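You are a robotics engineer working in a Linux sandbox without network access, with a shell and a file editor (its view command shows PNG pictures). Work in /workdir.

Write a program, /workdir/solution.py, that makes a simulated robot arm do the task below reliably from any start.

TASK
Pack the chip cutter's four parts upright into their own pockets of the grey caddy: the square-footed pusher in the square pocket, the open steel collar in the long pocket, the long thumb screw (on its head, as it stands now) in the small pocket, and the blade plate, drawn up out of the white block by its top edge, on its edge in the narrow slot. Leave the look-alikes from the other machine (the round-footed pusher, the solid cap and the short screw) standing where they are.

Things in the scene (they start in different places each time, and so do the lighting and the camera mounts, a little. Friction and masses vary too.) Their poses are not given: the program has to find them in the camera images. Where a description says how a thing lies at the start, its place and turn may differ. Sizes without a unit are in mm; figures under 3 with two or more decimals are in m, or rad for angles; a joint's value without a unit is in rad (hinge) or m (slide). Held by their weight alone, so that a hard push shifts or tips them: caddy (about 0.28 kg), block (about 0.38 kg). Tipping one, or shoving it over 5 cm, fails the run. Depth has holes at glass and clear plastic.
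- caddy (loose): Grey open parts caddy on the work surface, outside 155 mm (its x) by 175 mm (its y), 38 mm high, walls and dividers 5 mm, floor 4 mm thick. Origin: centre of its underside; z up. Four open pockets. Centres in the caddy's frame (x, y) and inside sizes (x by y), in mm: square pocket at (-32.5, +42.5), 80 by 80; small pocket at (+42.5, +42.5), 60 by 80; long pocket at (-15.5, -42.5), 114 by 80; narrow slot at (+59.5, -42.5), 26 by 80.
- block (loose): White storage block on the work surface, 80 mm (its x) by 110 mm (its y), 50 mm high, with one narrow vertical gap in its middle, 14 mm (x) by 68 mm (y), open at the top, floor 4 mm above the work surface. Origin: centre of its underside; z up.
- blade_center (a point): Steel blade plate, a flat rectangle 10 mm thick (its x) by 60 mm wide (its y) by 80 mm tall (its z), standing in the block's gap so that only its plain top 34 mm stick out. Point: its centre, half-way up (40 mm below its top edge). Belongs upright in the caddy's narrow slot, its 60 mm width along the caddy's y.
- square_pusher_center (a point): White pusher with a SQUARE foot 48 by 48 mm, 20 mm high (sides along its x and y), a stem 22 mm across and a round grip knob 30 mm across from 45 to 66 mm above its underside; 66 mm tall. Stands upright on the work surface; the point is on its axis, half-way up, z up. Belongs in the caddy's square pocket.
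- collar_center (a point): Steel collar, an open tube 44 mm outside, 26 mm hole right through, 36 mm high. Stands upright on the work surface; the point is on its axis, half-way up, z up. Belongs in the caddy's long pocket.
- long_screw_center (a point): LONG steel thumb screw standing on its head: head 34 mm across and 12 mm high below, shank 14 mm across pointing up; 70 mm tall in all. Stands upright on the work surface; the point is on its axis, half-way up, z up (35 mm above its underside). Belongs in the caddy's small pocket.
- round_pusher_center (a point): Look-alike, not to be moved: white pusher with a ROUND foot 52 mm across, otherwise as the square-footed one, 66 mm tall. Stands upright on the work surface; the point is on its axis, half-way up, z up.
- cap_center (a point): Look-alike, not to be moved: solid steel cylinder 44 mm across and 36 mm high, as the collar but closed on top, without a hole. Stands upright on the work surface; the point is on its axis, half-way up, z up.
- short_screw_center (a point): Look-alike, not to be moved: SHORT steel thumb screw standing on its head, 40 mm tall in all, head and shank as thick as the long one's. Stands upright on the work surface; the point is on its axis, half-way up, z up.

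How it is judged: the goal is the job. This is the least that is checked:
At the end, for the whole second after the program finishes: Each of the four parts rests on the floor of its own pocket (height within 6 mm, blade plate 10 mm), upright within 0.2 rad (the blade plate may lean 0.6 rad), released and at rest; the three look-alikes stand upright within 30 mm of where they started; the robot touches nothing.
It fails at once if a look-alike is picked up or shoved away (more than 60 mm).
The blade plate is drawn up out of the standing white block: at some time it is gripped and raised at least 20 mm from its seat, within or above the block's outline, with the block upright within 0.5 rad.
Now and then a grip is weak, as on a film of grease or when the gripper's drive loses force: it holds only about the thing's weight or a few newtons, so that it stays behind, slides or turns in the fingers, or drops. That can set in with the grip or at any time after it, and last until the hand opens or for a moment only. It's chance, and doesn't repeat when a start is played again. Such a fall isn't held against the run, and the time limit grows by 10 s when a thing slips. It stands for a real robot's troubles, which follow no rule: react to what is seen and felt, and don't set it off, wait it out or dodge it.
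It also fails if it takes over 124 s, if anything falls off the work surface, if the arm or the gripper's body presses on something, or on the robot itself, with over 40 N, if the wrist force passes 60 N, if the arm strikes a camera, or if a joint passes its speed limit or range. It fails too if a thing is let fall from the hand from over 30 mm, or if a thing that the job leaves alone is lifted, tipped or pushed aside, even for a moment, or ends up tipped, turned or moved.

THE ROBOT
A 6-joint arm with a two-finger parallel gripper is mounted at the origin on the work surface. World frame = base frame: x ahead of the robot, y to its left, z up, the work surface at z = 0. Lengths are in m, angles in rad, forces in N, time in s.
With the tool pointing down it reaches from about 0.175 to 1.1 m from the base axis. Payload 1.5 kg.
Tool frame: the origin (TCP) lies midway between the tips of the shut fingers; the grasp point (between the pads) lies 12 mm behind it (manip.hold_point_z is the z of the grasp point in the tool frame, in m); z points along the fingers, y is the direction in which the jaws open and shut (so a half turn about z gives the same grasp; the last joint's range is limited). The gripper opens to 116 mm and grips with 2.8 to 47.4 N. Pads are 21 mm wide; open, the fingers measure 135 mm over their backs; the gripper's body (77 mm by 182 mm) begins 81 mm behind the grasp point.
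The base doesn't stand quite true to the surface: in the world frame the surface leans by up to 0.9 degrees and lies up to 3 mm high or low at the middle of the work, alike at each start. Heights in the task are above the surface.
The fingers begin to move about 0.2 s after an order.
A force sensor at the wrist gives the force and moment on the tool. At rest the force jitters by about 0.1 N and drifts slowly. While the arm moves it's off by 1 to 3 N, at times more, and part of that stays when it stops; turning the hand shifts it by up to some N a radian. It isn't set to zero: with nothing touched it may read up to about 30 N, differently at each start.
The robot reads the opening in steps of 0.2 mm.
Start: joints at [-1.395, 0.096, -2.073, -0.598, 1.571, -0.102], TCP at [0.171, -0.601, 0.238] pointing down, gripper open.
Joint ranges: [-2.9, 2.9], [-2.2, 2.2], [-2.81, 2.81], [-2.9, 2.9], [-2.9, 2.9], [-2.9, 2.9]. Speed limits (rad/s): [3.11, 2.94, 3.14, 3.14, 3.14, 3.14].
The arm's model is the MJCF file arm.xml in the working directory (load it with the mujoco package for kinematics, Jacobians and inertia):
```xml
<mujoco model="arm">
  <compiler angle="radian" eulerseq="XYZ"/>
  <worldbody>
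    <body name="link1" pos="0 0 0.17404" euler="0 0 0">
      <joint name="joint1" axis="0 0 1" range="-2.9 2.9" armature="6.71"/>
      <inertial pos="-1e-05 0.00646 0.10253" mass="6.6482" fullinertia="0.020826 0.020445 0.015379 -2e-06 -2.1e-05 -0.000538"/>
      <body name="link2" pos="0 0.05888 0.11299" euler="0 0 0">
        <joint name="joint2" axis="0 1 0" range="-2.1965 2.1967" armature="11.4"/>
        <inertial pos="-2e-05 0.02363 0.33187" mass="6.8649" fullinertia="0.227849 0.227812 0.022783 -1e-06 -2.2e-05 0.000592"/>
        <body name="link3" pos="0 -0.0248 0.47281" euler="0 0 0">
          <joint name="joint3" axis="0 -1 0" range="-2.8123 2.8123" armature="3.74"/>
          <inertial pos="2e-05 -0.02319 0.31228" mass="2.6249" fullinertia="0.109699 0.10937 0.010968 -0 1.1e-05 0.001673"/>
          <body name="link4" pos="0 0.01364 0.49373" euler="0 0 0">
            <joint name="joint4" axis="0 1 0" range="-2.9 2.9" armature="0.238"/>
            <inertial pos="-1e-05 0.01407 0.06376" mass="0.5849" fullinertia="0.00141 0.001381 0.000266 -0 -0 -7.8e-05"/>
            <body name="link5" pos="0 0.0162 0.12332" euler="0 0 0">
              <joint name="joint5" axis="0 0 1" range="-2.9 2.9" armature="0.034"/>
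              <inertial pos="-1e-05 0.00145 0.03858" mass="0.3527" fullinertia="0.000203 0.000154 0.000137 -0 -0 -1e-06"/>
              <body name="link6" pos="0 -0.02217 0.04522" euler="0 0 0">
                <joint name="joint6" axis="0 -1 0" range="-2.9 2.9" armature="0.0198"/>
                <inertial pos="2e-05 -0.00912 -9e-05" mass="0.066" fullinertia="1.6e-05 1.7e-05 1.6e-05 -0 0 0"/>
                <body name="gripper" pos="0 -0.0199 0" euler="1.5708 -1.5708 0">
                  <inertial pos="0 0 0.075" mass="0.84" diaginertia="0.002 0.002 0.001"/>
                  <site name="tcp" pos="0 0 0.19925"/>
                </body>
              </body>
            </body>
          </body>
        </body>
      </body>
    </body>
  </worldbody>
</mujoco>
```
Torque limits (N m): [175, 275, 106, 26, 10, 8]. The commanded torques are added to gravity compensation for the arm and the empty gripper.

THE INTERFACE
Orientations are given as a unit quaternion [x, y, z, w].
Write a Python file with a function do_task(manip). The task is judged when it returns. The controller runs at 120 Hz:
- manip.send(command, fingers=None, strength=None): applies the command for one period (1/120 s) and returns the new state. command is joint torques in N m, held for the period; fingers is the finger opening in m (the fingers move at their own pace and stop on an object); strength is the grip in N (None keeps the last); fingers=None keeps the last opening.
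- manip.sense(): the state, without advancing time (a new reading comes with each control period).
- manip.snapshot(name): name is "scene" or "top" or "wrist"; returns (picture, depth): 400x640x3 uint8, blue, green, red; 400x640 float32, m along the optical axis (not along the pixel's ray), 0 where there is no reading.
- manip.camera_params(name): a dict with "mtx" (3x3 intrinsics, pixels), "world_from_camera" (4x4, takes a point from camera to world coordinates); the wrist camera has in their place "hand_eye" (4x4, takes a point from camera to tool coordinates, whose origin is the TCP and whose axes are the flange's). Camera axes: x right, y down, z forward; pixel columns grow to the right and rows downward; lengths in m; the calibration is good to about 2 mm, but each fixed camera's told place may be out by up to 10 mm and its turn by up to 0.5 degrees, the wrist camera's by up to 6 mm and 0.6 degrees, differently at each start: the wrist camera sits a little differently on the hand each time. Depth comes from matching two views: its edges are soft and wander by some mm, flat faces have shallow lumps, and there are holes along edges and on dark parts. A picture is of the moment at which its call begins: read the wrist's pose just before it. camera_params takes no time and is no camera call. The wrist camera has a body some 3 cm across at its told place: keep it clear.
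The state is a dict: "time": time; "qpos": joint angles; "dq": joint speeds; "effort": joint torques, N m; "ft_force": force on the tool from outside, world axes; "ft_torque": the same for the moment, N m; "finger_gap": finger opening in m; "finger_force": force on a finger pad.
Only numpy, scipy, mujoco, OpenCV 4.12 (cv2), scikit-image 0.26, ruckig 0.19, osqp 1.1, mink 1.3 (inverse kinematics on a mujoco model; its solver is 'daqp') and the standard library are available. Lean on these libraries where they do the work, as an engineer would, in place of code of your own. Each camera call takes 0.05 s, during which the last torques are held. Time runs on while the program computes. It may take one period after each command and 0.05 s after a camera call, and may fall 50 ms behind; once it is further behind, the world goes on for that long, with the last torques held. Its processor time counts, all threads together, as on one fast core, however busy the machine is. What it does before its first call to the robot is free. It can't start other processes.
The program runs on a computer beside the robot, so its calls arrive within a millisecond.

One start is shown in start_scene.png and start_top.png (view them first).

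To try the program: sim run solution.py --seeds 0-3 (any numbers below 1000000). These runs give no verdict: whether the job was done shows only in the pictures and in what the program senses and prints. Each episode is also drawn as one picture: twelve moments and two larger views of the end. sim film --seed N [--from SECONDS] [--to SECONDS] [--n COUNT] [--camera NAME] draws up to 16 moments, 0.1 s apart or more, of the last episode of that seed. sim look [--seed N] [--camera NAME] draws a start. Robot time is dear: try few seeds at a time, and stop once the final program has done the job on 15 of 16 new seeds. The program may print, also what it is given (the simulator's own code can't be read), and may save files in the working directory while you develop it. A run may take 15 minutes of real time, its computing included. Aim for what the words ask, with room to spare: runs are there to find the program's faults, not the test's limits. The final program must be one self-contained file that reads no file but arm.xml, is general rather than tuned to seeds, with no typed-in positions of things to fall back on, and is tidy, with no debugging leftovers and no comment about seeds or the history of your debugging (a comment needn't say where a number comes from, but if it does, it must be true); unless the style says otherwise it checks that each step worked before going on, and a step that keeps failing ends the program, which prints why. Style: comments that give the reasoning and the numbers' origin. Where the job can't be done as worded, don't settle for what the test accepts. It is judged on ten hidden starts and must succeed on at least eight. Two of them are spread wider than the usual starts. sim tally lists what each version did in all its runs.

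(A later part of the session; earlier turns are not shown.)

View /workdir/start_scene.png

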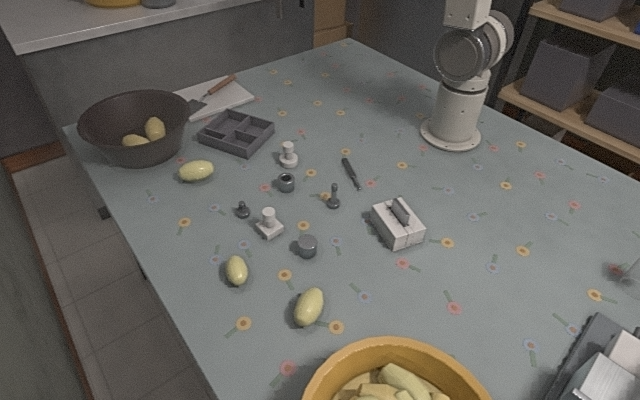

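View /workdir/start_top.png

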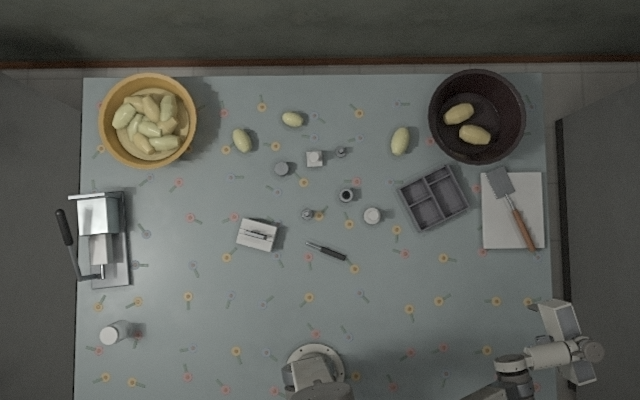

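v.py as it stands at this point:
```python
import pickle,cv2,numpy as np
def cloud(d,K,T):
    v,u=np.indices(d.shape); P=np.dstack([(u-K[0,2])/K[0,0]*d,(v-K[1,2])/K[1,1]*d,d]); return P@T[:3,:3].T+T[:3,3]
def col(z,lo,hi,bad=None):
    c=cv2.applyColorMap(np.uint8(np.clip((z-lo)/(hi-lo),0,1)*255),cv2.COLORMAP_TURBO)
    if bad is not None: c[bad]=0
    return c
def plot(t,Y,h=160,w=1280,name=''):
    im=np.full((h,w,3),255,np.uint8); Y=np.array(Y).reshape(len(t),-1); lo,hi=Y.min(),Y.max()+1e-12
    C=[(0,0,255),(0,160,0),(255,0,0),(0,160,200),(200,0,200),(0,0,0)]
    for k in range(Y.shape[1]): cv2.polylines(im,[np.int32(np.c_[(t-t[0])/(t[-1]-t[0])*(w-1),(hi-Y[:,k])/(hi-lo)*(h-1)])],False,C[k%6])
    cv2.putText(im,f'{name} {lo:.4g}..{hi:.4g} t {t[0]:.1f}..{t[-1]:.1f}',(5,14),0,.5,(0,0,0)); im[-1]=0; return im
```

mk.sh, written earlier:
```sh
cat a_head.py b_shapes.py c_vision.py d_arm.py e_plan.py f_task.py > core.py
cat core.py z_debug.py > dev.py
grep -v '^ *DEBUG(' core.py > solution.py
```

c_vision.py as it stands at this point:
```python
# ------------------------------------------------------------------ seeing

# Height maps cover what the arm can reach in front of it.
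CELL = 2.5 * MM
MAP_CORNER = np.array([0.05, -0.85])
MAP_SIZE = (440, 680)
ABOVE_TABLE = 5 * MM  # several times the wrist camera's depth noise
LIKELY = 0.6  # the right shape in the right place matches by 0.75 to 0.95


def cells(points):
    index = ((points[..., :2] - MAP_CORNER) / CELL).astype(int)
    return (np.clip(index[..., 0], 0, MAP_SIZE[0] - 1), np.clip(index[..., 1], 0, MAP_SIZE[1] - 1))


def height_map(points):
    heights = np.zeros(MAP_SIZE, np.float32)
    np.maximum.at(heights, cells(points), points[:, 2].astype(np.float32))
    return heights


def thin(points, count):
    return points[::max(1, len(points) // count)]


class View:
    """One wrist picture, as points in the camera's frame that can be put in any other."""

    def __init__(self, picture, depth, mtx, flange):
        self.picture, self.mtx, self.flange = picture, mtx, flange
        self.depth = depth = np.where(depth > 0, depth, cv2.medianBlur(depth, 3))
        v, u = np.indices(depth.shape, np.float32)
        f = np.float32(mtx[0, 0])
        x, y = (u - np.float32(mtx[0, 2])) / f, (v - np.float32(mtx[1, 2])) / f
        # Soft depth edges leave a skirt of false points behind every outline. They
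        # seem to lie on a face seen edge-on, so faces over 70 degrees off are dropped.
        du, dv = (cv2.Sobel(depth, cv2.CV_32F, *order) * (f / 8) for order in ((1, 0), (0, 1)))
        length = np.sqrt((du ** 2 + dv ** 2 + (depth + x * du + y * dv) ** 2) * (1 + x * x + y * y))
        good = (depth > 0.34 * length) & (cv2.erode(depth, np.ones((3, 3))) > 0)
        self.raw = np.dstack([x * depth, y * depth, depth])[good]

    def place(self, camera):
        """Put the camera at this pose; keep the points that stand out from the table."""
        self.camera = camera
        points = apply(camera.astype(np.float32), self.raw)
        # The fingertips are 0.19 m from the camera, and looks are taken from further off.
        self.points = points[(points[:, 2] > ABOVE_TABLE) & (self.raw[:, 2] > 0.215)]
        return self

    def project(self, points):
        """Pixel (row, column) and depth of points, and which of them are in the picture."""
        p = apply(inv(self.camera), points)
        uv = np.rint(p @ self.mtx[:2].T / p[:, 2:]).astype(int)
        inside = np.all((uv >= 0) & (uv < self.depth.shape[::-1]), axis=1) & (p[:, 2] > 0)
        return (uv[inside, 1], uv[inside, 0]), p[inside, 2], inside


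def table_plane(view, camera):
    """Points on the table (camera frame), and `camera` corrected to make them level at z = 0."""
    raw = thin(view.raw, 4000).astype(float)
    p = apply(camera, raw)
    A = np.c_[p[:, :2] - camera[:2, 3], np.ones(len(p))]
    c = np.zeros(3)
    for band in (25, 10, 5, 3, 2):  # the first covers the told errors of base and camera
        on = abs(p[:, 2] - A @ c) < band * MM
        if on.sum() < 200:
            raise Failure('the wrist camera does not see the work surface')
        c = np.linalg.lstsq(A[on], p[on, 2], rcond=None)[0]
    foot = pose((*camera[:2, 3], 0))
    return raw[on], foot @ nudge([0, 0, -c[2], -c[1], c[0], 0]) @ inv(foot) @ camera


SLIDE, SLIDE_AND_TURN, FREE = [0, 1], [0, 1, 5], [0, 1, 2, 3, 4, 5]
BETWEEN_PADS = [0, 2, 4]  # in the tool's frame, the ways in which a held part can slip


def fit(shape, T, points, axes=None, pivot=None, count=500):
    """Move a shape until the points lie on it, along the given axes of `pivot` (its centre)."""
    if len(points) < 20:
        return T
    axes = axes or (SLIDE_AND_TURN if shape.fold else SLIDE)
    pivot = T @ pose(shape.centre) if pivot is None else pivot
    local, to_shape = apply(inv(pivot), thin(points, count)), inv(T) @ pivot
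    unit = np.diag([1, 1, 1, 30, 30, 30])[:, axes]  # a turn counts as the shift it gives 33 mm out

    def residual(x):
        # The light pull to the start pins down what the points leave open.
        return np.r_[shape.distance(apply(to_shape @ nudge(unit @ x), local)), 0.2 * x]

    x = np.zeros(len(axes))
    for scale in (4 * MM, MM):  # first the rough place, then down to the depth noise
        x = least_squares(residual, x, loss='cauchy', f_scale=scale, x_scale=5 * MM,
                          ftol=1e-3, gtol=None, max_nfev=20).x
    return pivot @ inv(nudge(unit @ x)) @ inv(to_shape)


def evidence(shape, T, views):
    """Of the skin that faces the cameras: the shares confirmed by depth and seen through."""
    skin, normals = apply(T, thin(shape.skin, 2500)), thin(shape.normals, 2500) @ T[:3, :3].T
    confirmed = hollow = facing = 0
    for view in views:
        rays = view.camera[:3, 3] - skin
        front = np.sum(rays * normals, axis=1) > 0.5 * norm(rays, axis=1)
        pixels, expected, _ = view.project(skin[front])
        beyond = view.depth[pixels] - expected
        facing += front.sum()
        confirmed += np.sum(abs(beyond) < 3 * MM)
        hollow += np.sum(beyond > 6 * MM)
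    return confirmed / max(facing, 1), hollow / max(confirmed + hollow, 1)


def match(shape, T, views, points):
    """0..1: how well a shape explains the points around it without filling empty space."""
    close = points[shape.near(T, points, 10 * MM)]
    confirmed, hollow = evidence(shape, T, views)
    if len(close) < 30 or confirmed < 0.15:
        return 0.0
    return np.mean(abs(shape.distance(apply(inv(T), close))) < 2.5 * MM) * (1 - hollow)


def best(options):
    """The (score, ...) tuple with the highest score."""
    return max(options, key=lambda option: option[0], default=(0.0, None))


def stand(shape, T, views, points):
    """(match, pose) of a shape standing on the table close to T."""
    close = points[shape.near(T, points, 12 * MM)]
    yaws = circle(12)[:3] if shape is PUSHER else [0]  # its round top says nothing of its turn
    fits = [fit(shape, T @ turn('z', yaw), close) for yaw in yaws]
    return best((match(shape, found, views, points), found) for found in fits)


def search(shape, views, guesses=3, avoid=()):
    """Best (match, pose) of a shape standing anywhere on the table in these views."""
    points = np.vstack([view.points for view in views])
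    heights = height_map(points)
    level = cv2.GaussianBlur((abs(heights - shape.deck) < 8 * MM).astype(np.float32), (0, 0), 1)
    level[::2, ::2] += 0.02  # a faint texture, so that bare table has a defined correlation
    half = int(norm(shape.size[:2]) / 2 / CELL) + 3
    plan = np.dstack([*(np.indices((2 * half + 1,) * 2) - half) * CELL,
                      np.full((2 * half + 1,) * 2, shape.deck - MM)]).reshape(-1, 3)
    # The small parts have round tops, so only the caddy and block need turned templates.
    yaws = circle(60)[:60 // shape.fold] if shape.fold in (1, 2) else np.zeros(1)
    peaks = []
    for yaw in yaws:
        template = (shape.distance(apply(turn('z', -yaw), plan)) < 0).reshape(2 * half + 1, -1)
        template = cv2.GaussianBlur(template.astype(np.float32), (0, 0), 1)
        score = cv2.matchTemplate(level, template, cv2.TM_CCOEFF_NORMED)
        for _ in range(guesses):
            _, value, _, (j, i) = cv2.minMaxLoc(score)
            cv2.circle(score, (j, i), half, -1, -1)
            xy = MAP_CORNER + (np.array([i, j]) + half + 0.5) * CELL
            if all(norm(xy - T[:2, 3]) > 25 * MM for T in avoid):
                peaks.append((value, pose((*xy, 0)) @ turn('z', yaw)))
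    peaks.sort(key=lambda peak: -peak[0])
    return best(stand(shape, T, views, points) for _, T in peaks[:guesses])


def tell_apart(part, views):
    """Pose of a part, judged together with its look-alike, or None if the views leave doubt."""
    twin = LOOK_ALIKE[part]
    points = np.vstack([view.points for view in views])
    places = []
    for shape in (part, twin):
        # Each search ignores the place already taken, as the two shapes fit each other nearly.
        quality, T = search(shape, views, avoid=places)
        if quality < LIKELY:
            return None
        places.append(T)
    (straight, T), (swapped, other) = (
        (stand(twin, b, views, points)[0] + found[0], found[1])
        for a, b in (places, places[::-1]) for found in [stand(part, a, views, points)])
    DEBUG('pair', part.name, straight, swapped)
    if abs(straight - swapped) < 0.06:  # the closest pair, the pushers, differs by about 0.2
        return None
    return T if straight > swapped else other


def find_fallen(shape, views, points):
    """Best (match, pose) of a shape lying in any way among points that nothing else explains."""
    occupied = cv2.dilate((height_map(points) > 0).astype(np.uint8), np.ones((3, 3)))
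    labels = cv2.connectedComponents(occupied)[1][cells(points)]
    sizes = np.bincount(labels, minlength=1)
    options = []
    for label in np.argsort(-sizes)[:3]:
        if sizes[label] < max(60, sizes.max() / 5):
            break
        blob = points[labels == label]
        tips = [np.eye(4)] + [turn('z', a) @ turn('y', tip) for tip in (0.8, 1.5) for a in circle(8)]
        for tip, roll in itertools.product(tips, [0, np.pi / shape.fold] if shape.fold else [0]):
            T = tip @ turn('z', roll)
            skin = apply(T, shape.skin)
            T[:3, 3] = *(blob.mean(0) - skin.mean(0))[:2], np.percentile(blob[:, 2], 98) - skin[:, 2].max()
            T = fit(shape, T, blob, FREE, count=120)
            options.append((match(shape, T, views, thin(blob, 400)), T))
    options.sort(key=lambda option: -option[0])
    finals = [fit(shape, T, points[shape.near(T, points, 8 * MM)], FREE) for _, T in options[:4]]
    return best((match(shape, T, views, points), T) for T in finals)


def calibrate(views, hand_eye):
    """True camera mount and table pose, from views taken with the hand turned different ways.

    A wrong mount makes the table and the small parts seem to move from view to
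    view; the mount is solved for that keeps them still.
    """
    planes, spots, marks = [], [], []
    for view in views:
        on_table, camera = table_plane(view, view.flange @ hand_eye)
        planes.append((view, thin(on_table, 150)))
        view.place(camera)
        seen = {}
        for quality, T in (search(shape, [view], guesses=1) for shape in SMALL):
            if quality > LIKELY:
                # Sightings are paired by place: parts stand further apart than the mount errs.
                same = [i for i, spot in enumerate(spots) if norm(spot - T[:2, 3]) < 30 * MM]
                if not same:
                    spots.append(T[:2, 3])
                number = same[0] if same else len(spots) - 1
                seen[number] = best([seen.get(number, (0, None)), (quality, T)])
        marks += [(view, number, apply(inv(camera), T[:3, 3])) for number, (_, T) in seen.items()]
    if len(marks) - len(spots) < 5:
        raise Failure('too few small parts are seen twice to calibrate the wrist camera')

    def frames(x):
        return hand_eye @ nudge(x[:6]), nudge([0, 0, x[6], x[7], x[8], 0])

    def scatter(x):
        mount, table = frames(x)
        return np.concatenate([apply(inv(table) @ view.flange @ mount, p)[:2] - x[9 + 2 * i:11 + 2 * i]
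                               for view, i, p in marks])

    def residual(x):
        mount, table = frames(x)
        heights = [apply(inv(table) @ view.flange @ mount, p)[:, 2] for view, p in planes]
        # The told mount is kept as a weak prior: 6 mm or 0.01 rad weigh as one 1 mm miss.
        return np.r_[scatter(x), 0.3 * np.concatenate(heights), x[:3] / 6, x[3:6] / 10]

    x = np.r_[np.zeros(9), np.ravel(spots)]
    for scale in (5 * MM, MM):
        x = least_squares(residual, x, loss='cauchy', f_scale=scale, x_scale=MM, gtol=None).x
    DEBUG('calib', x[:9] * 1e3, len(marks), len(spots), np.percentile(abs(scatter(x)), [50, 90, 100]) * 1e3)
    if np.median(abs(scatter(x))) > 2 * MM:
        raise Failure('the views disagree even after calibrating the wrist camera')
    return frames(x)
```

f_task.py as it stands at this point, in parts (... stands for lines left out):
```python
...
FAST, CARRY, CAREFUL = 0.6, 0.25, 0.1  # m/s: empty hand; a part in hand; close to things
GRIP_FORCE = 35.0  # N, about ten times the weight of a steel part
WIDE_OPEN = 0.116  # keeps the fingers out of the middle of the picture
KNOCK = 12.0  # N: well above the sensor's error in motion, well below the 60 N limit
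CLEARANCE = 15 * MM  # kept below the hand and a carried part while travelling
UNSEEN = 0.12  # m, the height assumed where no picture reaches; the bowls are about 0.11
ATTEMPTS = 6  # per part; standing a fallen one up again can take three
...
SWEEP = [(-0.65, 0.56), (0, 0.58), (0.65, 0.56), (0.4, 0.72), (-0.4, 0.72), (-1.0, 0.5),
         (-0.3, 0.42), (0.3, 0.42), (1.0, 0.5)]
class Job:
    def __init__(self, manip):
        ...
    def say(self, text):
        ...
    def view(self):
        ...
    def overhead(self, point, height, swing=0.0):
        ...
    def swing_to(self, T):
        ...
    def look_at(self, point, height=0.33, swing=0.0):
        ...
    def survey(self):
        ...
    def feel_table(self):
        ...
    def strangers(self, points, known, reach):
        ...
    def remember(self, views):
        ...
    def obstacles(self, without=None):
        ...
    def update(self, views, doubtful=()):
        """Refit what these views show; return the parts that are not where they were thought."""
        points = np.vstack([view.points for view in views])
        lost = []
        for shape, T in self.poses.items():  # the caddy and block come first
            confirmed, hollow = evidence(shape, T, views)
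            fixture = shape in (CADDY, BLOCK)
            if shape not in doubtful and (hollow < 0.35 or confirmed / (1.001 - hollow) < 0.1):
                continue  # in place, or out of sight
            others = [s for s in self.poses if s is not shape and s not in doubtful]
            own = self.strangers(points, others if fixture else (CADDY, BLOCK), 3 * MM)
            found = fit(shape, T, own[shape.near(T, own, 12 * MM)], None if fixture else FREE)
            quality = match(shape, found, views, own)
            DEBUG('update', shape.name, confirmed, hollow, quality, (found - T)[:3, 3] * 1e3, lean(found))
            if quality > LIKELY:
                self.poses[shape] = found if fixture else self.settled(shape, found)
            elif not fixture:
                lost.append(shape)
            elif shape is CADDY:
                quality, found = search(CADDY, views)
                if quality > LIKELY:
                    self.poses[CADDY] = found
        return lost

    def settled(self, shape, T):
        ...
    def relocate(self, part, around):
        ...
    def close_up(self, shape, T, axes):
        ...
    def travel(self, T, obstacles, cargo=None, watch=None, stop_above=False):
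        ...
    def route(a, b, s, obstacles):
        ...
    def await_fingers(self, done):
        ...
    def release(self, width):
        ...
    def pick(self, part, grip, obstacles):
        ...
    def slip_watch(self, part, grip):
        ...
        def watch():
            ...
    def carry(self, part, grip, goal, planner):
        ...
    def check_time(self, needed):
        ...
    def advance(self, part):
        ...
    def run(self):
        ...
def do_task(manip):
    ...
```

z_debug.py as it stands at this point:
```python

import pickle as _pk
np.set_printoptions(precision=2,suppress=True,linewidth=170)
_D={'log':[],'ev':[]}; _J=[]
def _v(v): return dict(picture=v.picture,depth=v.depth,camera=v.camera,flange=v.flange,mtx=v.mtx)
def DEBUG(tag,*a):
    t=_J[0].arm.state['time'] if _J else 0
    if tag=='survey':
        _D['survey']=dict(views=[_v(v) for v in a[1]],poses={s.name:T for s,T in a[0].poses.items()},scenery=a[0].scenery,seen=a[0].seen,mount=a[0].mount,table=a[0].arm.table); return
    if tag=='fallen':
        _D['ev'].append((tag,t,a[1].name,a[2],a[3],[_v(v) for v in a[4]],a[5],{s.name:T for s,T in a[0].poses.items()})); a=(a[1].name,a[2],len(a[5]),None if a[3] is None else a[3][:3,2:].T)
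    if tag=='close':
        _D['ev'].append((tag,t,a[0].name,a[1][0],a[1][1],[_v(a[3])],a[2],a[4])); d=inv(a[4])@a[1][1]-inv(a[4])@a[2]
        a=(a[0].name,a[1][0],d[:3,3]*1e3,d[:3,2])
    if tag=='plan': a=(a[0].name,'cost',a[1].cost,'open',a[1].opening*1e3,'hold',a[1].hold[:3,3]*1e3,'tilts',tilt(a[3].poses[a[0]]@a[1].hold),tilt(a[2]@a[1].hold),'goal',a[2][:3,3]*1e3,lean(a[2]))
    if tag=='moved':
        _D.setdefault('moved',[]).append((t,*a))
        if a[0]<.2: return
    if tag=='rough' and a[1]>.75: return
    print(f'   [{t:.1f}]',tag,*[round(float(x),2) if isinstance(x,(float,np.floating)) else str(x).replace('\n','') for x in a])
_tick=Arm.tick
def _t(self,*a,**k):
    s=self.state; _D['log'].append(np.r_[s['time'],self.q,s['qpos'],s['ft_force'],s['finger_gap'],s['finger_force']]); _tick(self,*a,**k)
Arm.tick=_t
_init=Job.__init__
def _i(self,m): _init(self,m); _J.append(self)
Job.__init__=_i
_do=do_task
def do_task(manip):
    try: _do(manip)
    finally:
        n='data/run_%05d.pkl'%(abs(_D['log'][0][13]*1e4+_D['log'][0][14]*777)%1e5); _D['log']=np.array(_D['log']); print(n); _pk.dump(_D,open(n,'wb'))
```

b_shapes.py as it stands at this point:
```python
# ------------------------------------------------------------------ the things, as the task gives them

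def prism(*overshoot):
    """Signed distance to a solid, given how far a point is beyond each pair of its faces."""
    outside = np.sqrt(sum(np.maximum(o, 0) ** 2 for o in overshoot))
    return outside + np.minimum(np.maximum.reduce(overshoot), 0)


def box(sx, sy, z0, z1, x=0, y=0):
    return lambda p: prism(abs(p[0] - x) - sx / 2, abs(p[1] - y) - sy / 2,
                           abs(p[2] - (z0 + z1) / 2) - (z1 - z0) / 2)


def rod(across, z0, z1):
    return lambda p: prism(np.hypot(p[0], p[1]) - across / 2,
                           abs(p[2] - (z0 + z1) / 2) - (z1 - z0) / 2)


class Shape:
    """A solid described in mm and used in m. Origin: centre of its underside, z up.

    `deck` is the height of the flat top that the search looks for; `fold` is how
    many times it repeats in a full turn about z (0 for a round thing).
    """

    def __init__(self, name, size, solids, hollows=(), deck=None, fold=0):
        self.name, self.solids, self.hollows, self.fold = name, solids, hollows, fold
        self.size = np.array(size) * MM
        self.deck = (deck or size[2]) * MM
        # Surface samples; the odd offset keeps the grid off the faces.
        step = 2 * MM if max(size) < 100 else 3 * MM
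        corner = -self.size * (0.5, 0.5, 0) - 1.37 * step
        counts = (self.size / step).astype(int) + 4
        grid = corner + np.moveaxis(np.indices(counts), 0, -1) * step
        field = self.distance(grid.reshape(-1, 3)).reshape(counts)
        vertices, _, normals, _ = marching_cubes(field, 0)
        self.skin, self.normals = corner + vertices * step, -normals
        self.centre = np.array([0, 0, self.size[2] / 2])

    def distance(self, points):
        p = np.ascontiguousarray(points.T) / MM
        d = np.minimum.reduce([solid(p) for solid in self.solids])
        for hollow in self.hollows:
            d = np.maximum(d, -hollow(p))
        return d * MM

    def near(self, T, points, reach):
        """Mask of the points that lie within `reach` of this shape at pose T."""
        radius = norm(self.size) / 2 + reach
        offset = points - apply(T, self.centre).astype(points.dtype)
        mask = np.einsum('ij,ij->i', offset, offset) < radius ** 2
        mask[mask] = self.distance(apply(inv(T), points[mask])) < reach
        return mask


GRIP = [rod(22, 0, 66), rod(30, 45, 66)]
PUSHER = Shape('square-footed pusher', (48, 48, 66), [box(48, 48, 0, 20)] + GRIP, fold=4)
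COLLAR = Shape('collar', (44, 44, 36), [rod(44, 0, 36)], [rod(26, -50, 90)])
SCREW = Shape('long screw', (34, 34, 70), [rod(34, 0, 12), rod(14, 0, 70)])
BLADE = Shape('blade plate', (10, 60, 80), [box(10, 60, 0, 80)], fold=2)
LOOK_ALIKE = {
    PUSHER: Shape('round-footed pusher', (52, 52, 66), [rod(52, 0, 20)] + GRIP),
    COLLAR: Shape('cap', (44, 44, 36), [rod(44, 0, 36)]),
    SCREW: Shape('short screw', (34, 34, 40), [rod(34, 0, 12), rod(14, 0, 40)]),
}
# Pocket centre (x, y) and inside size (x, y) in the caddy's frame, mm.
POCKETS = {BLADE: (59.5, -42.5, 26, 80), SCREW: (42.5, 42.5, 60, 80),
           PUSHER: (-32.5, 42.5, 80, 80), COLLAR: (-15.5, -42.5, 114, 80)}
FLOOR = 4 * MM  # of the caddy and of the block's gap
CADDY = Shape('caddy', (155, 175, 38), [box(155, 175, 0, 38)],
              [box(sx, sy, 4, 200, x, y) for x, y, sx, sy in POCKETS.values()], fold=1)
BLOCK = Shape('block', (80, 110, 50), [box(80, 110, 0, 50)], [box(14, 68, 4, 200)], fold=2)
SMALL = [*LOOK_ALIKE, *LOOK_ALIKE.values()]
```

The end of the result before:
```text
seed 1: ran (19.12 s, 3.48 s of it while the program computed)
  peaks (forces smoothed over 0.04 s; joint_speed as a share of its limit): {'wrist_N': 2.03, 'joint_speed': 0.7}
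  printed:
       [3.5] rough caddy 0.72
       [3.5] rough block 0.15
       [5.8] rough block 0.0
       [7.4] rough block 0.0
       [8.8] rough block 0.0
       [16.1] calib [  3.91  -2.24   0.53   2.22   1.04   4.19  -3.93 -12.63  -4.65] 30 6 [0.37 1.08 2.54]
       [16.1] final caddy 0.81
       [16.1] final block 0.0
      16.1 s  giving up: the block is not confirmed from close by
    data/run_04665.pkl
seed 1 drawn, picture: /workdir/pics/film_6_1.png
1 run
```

```bash
cd /workdir; python - <<'E'
s=open('c_vision.py').read()
a=s.index("def evidence"); b=s.index("def match")
s=s[:a]+'''def evidence(shape, T, views):
    """Of the skin that faces a camera: the share in sight in the best view, and of all that is in
    sight, the share that the depth passes through."""
    skin, normals = apply(T, thin(shape.skin, 2500)), thin(shape.normals, 2500) @ T[:3, :3].T
    in_sight = tested = hollow = 0
    for view in views:
        rays = view.camera[:3, 3] - skin
        front = np.sum(rays * normals, axis=1) > 0.5 * norm(rays, axis=1)
        pixels, expected, _ = view.project(skin[front])
        beyond = view.depth[pixels] - expected
        count = np.sum(beyond > -3 * MM)  # the rest is hidden, or has no reading
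        in_sight = max(in_sight, count / max(front.sum(), 1))
        tested += count
        hollow += np.sum(beyond > 6 * MM)
    return in_sight, hollow / max(tested, 1)


'''+s[b:]
s=s.replace("""    confirmed, hollow = evidence(shape, T, views)
    if len(close) < 30 or confirmed < 0.15:""","""    in_sight, hollow = evidence(shape, T, views)
    if len(close) < 30 or in_sight < 0.15:""")
open('c_vision.py','w').write(s)
s=open('f_task.py').read()
s=s.replace("confirmed, hollow = evidence","in_sight, hollow = evidence").replace("confirmed / (1.001 - hollow) < 0.1","in_sight < 0.15").replace("shape.name, confirmed,","shape.name, in_sight,")
open('f_task.py','w').write(s)
s=open('z_debug.py').read()
s=s.replace("_init=Job.__init__","""_view=Job.view
def _vw(self):
    v=_view(self); _D.setdefault('views',[]).append(dict(_v(v),t=self.arm.state['time'])); return v
Job.view=_vw
_init=Job.__init__""")
open('z_debug.py','w').write(s)
E
sh mk.sh; cat > t2.py <<'E'
import time,glob,pickle
import core
from core import *
core.DEBUG=lambda *a:print('  ',*a)
np.set_printoptions(precision=2,suppress=True,linewidth=170)
for f in sorted(glob.glob('data/p[12]*')):
    o=pickle.load(open(f,'rb'));wp=o['wp']
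    V=[View(im,d,wp['mtx'],T) for T,(im,d),g in o['views'][:10]]
    for v in V: v.place(table_plane(v,v.flange@wp['hand_eye'])[1])
    for S in (CADDY,BLOCK):
        r=[search(S,[v],1) for v in V]; print(S.name,[(round(float(q),2),round(float(evidence(S,T,[v])[0]),2)) for (q,T),v in zip(r,V) if T is not None])
    he,tab=calibrate(V,wp['hand_eye'])
    for v in V: v.place(inv(tab)@v.flange@he)
    for p in LOOK_ALIKE: tell_apart(p,V)
E
python t2.py
```

```text
caddy [(0.8, 0.83), (0.88, 0.63), (0.84, 0.59), (0.0, 0.11), (0.25, 0.82), (0.26, 0.73), (0.0, 0.1), (0.88, 0.3), (0.35, 0.45), (0.72, 0.81)]
block [(0.07, 0.49), (0.13, 0.62), (0.88, 0.75), (0.11, 0.32), (0.06, 0.96), (0.05, 0.63), (0.11, 0.31), (0.0, 0.0), (0.55, 0.6), (0.74, 0.43)]
   calib [  3.84  -2.54  -0.56   2.56   1.09   3.6   -2.86 -12.69  -4.11] 35 6 [0.28 1.26 4.15]
   pair square-footed pusher 1.8688926625854476 1.67435262047349
   pair collar 1.7603663771288143 1.2549983508728393
   pair long screw 1.8606039915008812 1.6367214227018478
caddy [(0.19, 0.37), (0.91, 0.32), (0.86, 0.84), (0.34, 0.61), (0.96, 0.17), (0.35, 0.93), (0.44, 0.93), (0.45, 0.28), (0.4, 0.95), (0.86, 0.32)]
block [(0.79, 0.53), (0.78, 0.57), (0.15, 0.83), (0.1, 0.8), (0.19, 0.62), (0.92, 0.7), (0.97, 0.59), (0.05, 0.75), (0.96, 0.5), (0.0, 0.07)]
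   calib [ -0.2   -3.81  -5.55  -0.36  -3.9   -5.07  -2.78 -12.54  -4.67] 40 6 [0.51 1.6  2.78]
   pair square-footed pusher 1.7152614679007243 1.5797785676890712
   pair collar 1.7019255730158411 1.2039679875198033
   pair long screw 1.7718196074088142 1.5121609882045277
caddy [(0.72, 0.77), (0.95, 0.47), (0.28, 0.66), (0.46, 0.32), (0.95, 0.31), (0.77, 0.38), (0.91, 0.44), (0.79, 0.36), (0.83, 0.88), (0.61, 0.77)]
block [(0.11, 0.68), (0.97, 0.28), (0.23, 0.8), (0.1, 0.85), (0.18, 0.69), (0.16, 0.69), (0.05, 0.97), (0.19, 0.56), (0.19, 0.34), (0.71, 0.53)]
   calib [ -0.63   0.16  -0.31   2.67   4.07   1.98  -3.99 -12.57  -4.62] 37 6 [0.51 2.05 3.75]
   pair square-footed pusher 1.7745473246707957 1.6085922947634401
   pair collar 1.693079742766714 1.2051978034537745
   pair long screw 1.747019204192 1.5229452216595816
caddy [(0.16, 0.26), (0.86, 0.75), (0.9, 0.79), (0.84, 0.6), (0.93, 0.71), (0.21, 0.82), (0.33, 0.85), (0.87, 0.76), (0.53, 0.52), (0.91, 0.83)]
block [(0.11, 0.59), (0.86, 0.77), (0.16, 0.6), (0.11, 0.87), (0.96, 0.72), (0.03, 0.58), (0.05, 0.88), (0.89, 0.74), (0.48, 0.74), (0.0, 0.06)]
   calib [  0.06   2.86  -5.72   3.07  -0.07   6.3   -3.24 -12.54  -4.31] 40 6 [0.43 1.15 2.3 ]
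   pair square-footed pusher 1.8295118070484486 1.6265097608873131
   pair collar 1.7506357917307809 1.2707293791745136
   pair long screw 1.8059447986383836 1.5773688639784496
```

```bash
cd /workdir; sim run dev.py --seeds 1; cat > sv.py <<'E'
import sys; from v import *
D=pickle.load(open(sys.argv[1],'rb')); idx=[int(a) for a in sys.argv[2:]]
print([(i,round(v['t'],1)) for i,v in enumerate(D['views'])])
R=[]
for i in idx:
    v=D['views'][i];P=cloud(v['depth'],v['mtx'],v['camera']);R.append(np.hstack([v['picture'],col(P[...,2],-.01,.14,v['depth']==0)]))
cv2.imwrite('pics/m.png',np.vstack(R))
E
python sv.py $(ls -t data/run*|head -1) 1 2 3
```

View /workdir/pics/m.png

```text
seed 1: ran (48.53 s, 5.99 s of it while the program computed)
  peaks (forces smoothed over 0.04 s; joint_speed as a share of its limit): {'wrist_N': 43.64, 'joint_speed': 0.7}
  printed:
       [3.5] rough block 0.25
       [5.8] rough block 0.0
       [7.4] rough block 0.2
       [8.8] rough block 0.08
       [16.1] calib [  4.24  -2.01   1.36   2.34   1.     4.51  -4.68 -12.62  -4.52] 28 6 [0.33 0.92 2.58]
       [16.1] final caddy 0.82
       [16.1] final block 0.74
       [16.1] blade [[ 0.98 -0.01 -0.21  0.02] [ 0.01  1.   -0.    0.  ] [ 0.21  0.    0.98  0.  ]]
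       [16.1] pair square-footed pusher 1.78 1.58
       [16.1] pair collar 1.68 1.19
       [16.1] pair long screw 1.77 1.52
       [21.3] touch 0.39 [291.26 371.23  -8.05]
      21.3 s  moving the blade plate
      21.3 s  blade plate: no grip is free of collisions
       [24.5] update caddy 0 0.0 0.0 [0. 0. 0.] 0.0
       [24.5] update block 0.73 0.58 0.43 [-0.24  0.15  0.  ] 0.0
       [24.5] update blade plate 0.97 0.24 0.65 [11.15  3.96  0.34] 0.17
      24.5 s  moving the blade plate
       [24.5] plan blade plate cost 1.11 open 30.0 hold [-0.  0. 56.] tilts 0.17 0.0 goal [491.25 411.25   0.  ] 0.0
       [26.0] close blade plate 0.76 [-4.25  0.13 -0.  ] [0. 0. 0.]
       [27.4] grip 10.57 33.87
       [27.8] moved 0.33 236
       [27.9] moved 0.33 236
       [28.1] moved 0.3 236
       [28.4] moved 0.36 236
       [28.6] moved 0.28 236
       [28.8] moved 0.31 236
       [28.9] moved 0.28 236
       [29.1] moved 0.32 236
       [29.4] moved 0.28 236
       [29.6] moved 0.33 236
       [29.8] moved 0.27 236
       [29.9] moved 0.33 236
       [30.7] down True [ 0.49  0.59 -0.67] [-0.18 -8.    5.5 ]
       [32.5] update caddy 0 0.0 0.0 [0. 0. 0.] 0.0
       [32.5] update block 0.77 0.69 0.39 [8.42 2.35 0.  ] 0.0
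       [32.5] update blade plate 0.92 0.34 0.67 [ 2.92  6.42 -0.24] 0.07
      32.5 s  moving the blade plate
      32.5 s  blade plate: no grip is free of collisions
       [35.1] update caddy 0 0.0 0.0 [0. 0. 0.] 0.0
       [35.1] update block 0.77 0.64 0.55 [7.48 4.3  0.  ] 0.0
       [35.1] update blade plate 0.94 0.43 0.62 [-9.85 -3.05  0.3 ] 0.13
      35.1 s  moving the blade plate
       [35.1] plan blade plate cost 1.07 open 30.0 hold [ 0. -0. 56.] tilts 0.13 0.0 goal [531.25 431.25   0.  ] 0.0
       [36.7] close blade plate 0.68 [0.82 0.21 0.  ] [ 0. -0. -0.]
       [38.1] grip 9.9 34.99
       [38.5] moved 0.28 236
       [38.7] moved 0.37 236
       [38.9] moved 0.25 236
       [39.1] moved 0.25 236
       [39.3] moved 0.33 236
       [39.5] moved 0.34 236
       [39.7] moved 0.33 236
       [40.4] down True [ 0.34  0.74 -1.01] [-1.42 -6.9   4.79]
       [42.1] update caddy 0 0.0 0.0 [0. 0. 0.] 0.0
       [42.1] update block 0.75 0.52 0.73 [7.6  4.85 0.  ] 0.0
       [42.1] update blade plate 0.94 0.34 0.62 [ 0.85  2.48 -0.37] 0.05
      42.1 s  moving the blade plate
      42.1 s  blade plate: no grip is free of collisions
       [44.8] update caddy 0.56 0.37 0.33 [ 1.62 -2.08  0.  ] 0.0
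       [44.8] update blade plate 0.93 0.31 0.66 [-0.06 -0.72  0.01] 0.02
      44.8 s  moving the blade plate
      44.8 s  blade plate: no grip is free of collisions
       [46.8] update caddy 0.57 0.37 0.33 [ 2.86 -1.32  0.  ] 0.0
       [46.8] update blade plate 0.96 0.3 0.61 [-5.23 -2.58  0.29] 0.11
      46.8 s  giving up: the blade plate is not packed after 6 attempts
    data/run_04665.pkl
seed 1 drawn, picture: /workdir/pics/film_7_1.png
1 run
[(0, 1.2), (1, 2.4), (2, 3.5), (3, 5.8), (4, 7.4), (5, 8.8), (6, 10.0), (7, 11.5), (8, 12.8), (9, 14.9), (10, 16.1), (11, 23.0), (12, 24.5), (13, 26.0), (14, 27.5), (15, 32.5), (16, 33.7), (17, 35.1), (18, 36.7), (19, 38.2), (20, 42.1), (21, 43.3), (22, 44.8), (23, 45.4), (24, 46.8)]
```

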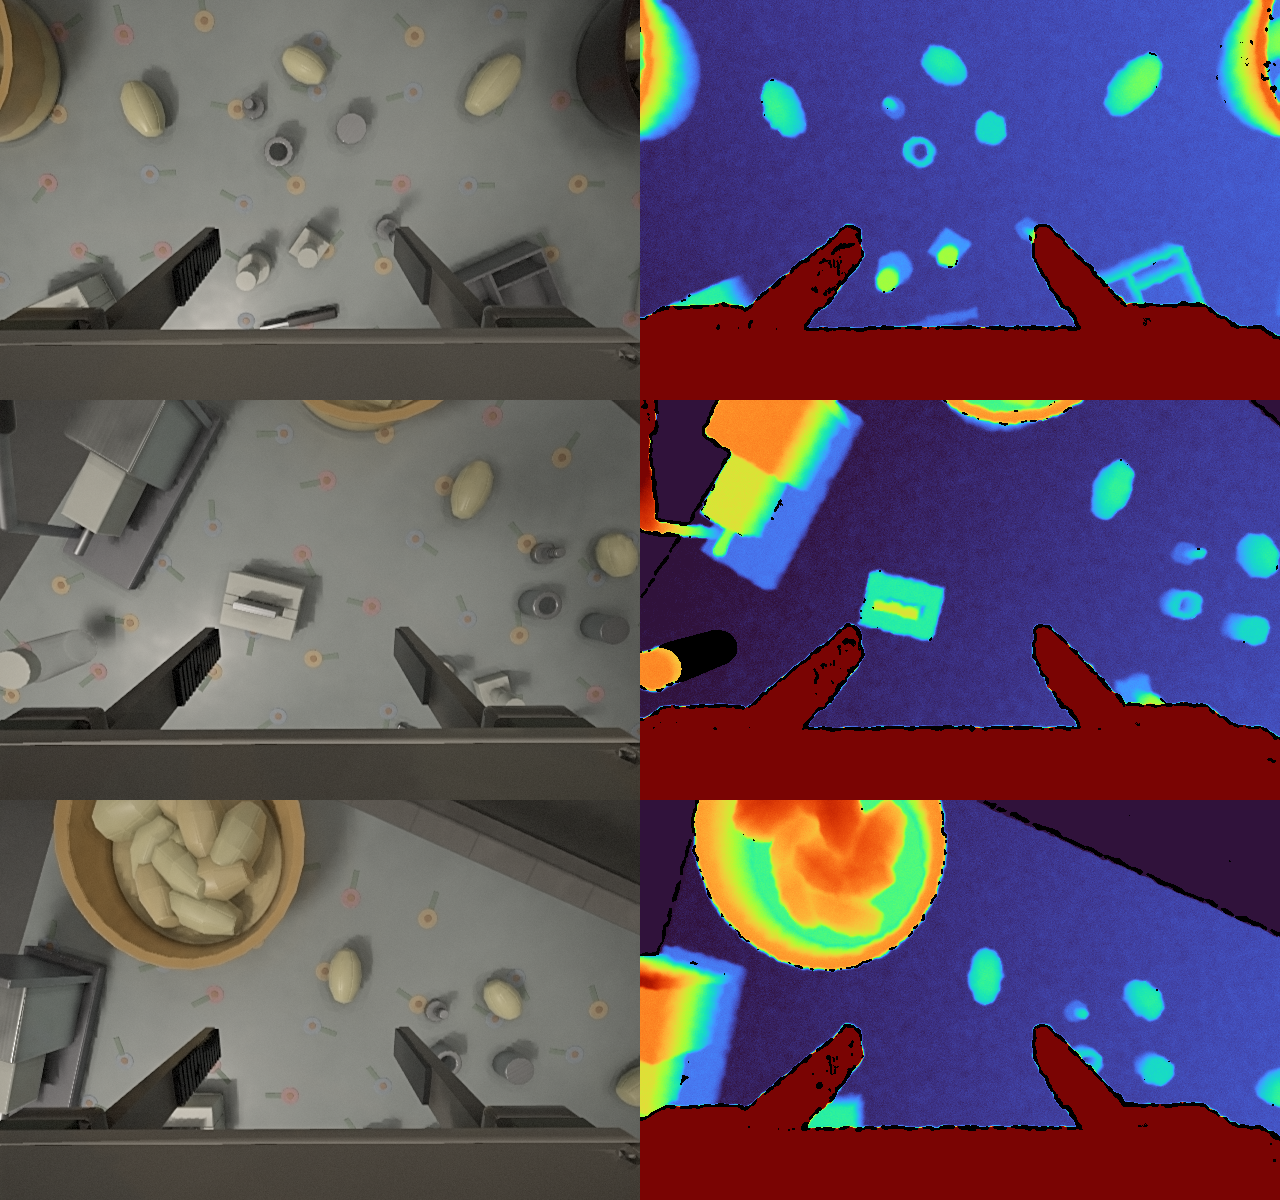

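```bash
cd /workdir; cat > ld.py <<'E'
import time,glob,pickle,sys
import core
from core import *
from v import col,plot
core.DEBUG=lambda *a:print('  ',*[x for x in a if isinstance(x,(str,float,int,np.ndarray))])
np.set_printoptions(precision=2,suppress=True,linewidth=170)
def mk(v): return View(v['picture'],v['depth'],v['mtx'],v['flange']).place(v['camera'])
ALL={s.name:s for s in SMALL+[CADDY,BLOCK,BLADE]}
def load(f): return pickle.load(open(f,'rb'))
def show(P,c,items,half=.1,k=4):
    ims=[]
    for a,b in ((0,1),(0,2),(1,2)):
        n=int(2*half*1000*k/2);im=np.zeros((n,n,3),np.uint8)
        def px(Q):
            u=((Q[:,[a,b]]-c[[a,b]]+half)*500*k).astype(int);ok=np.all((u>=0)&(u<n),1)&np.all(abs(Q-c)<half,1);return (n-1-u[ok,1],u[ok,0]),ok
        for S,T in items: im[px(apply(T,S.skin))[0]]=(110,110,110)
        Q=P[np.argsort(P[:,2])];i,ok=px(Q);im[i]=col(Q[ok,2][:,None],-.01,.1)[:,0] if ok.any() else 0
        ims.append(im)
    return np.hstack(ims)
E
cat > t3.py <<'E'
from ld import *
D=load('data/run_04665.pkl');V=[mk(v) for v in D['survey']['views']];T=D['survey']['poses']['block']
P=np.vstack([v.points for v in V])
q,T2=search(BLOCK,[V[2]],1);print(q,T2)
cv2.imwrite('pics/m.png',np.vstack([show(P,T[:3,3],[(BLOCK,T)]),show(V[2].points,T[:3,3],[(BLOCK,T2)])]))
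E
python t3.py
```

View /workdir/pics/m.png

```text
0.2362400530503979 [[ 0.91 -0.42  0.    0.39]
 [ 0.42  0.91  0.    0.39]
 [ 0.    0.    1.    0.  ]
 [ 0.    0.    0.    1.  ]]
```

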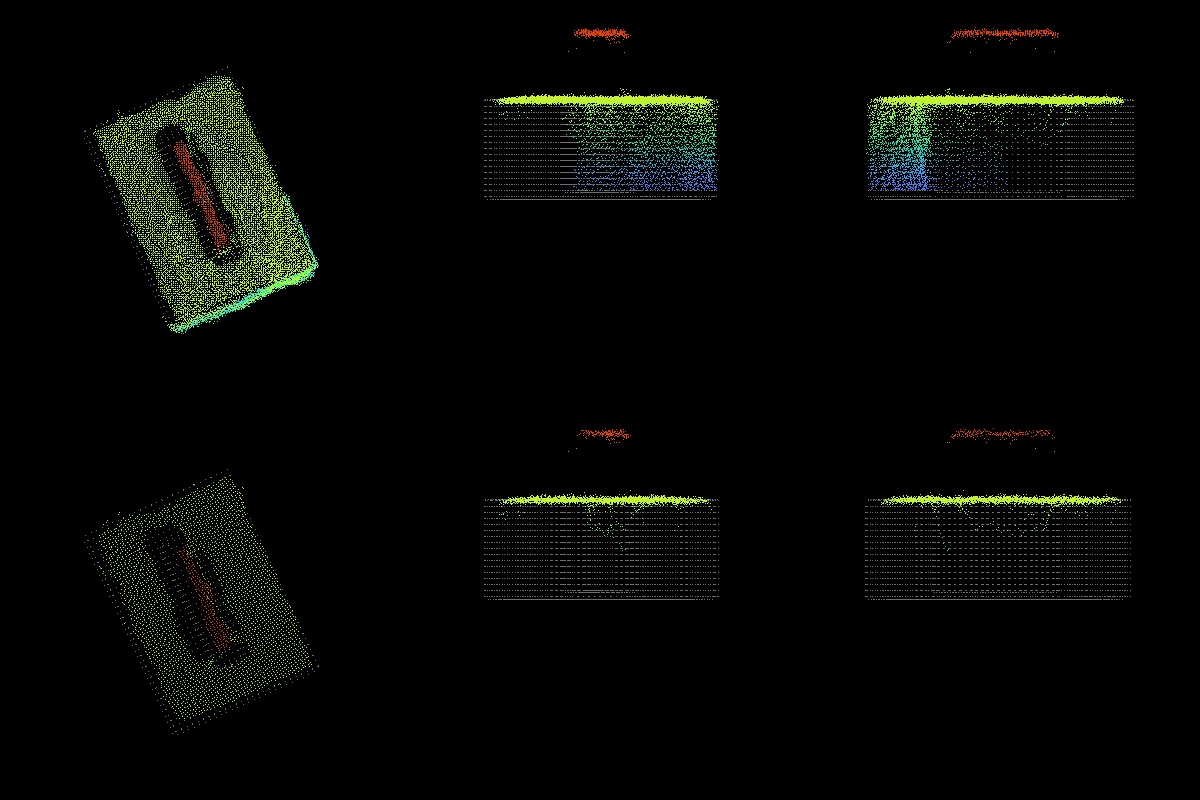

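```bash
cd /workdir; python - <<'E'
s=open('b_shapes.py').read()
s=s.replace("""        self.skin, self.normals = corner + vertices * step, -normals
""","""        order = np.random.default_rng(0).permutation(len(vertices))  # so that any stride is fair
        self.skin, self.normals = corner + vertices[order] * step, -normals[order]
""")
open('b_shapes.py','w').write(s)
E
sh mk.sh; cat > t3.py <<'E'
from ld import *
D=load('data/run_04665.pkl');S=D['survey'];V=[mk(v) for v in S['views']]
print(search(BLOCK,[V[2]],1)[0])
J=Job.__new__(Job);J.poses={ALL[k]:T for k,T in S['poses'].items()};J.scenery=S['scenery'];J.seen=S['seen']
O=J.obstacles(BLADE);im=col(O.heights,0,.13)[40:400,40:640][::-1,::-1]
L=D['log'];t=L[:,0];k=(t>20.5)&(t<21.6);k2=(t>25)&(t<31.5)
cv2.imwrite('pics/m.png',np.vstack([cv2.resize(im,(1280,768),interpolation=0),plot(t,L[:,13:16],name='F'),plot(t[k],L[k,13:16],name='F'),plot(t[k2],L[k2,13:16],name='F'),plot(t[k2],L[k2,1:7]-L[k2,7:13],name='e'),plot(t[k2],L[k2,17],name='ff')]))
E
python t3.py; python sv.py data/run_04665.pkl 14 >/dev/null; cp pics/m.png pics/m2.png; python t3.py
```

View /workdir/pics/m.png

View /workdir/pics/film_7_1.png

```text
0.7735261401557286
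0.7735261401557286
```

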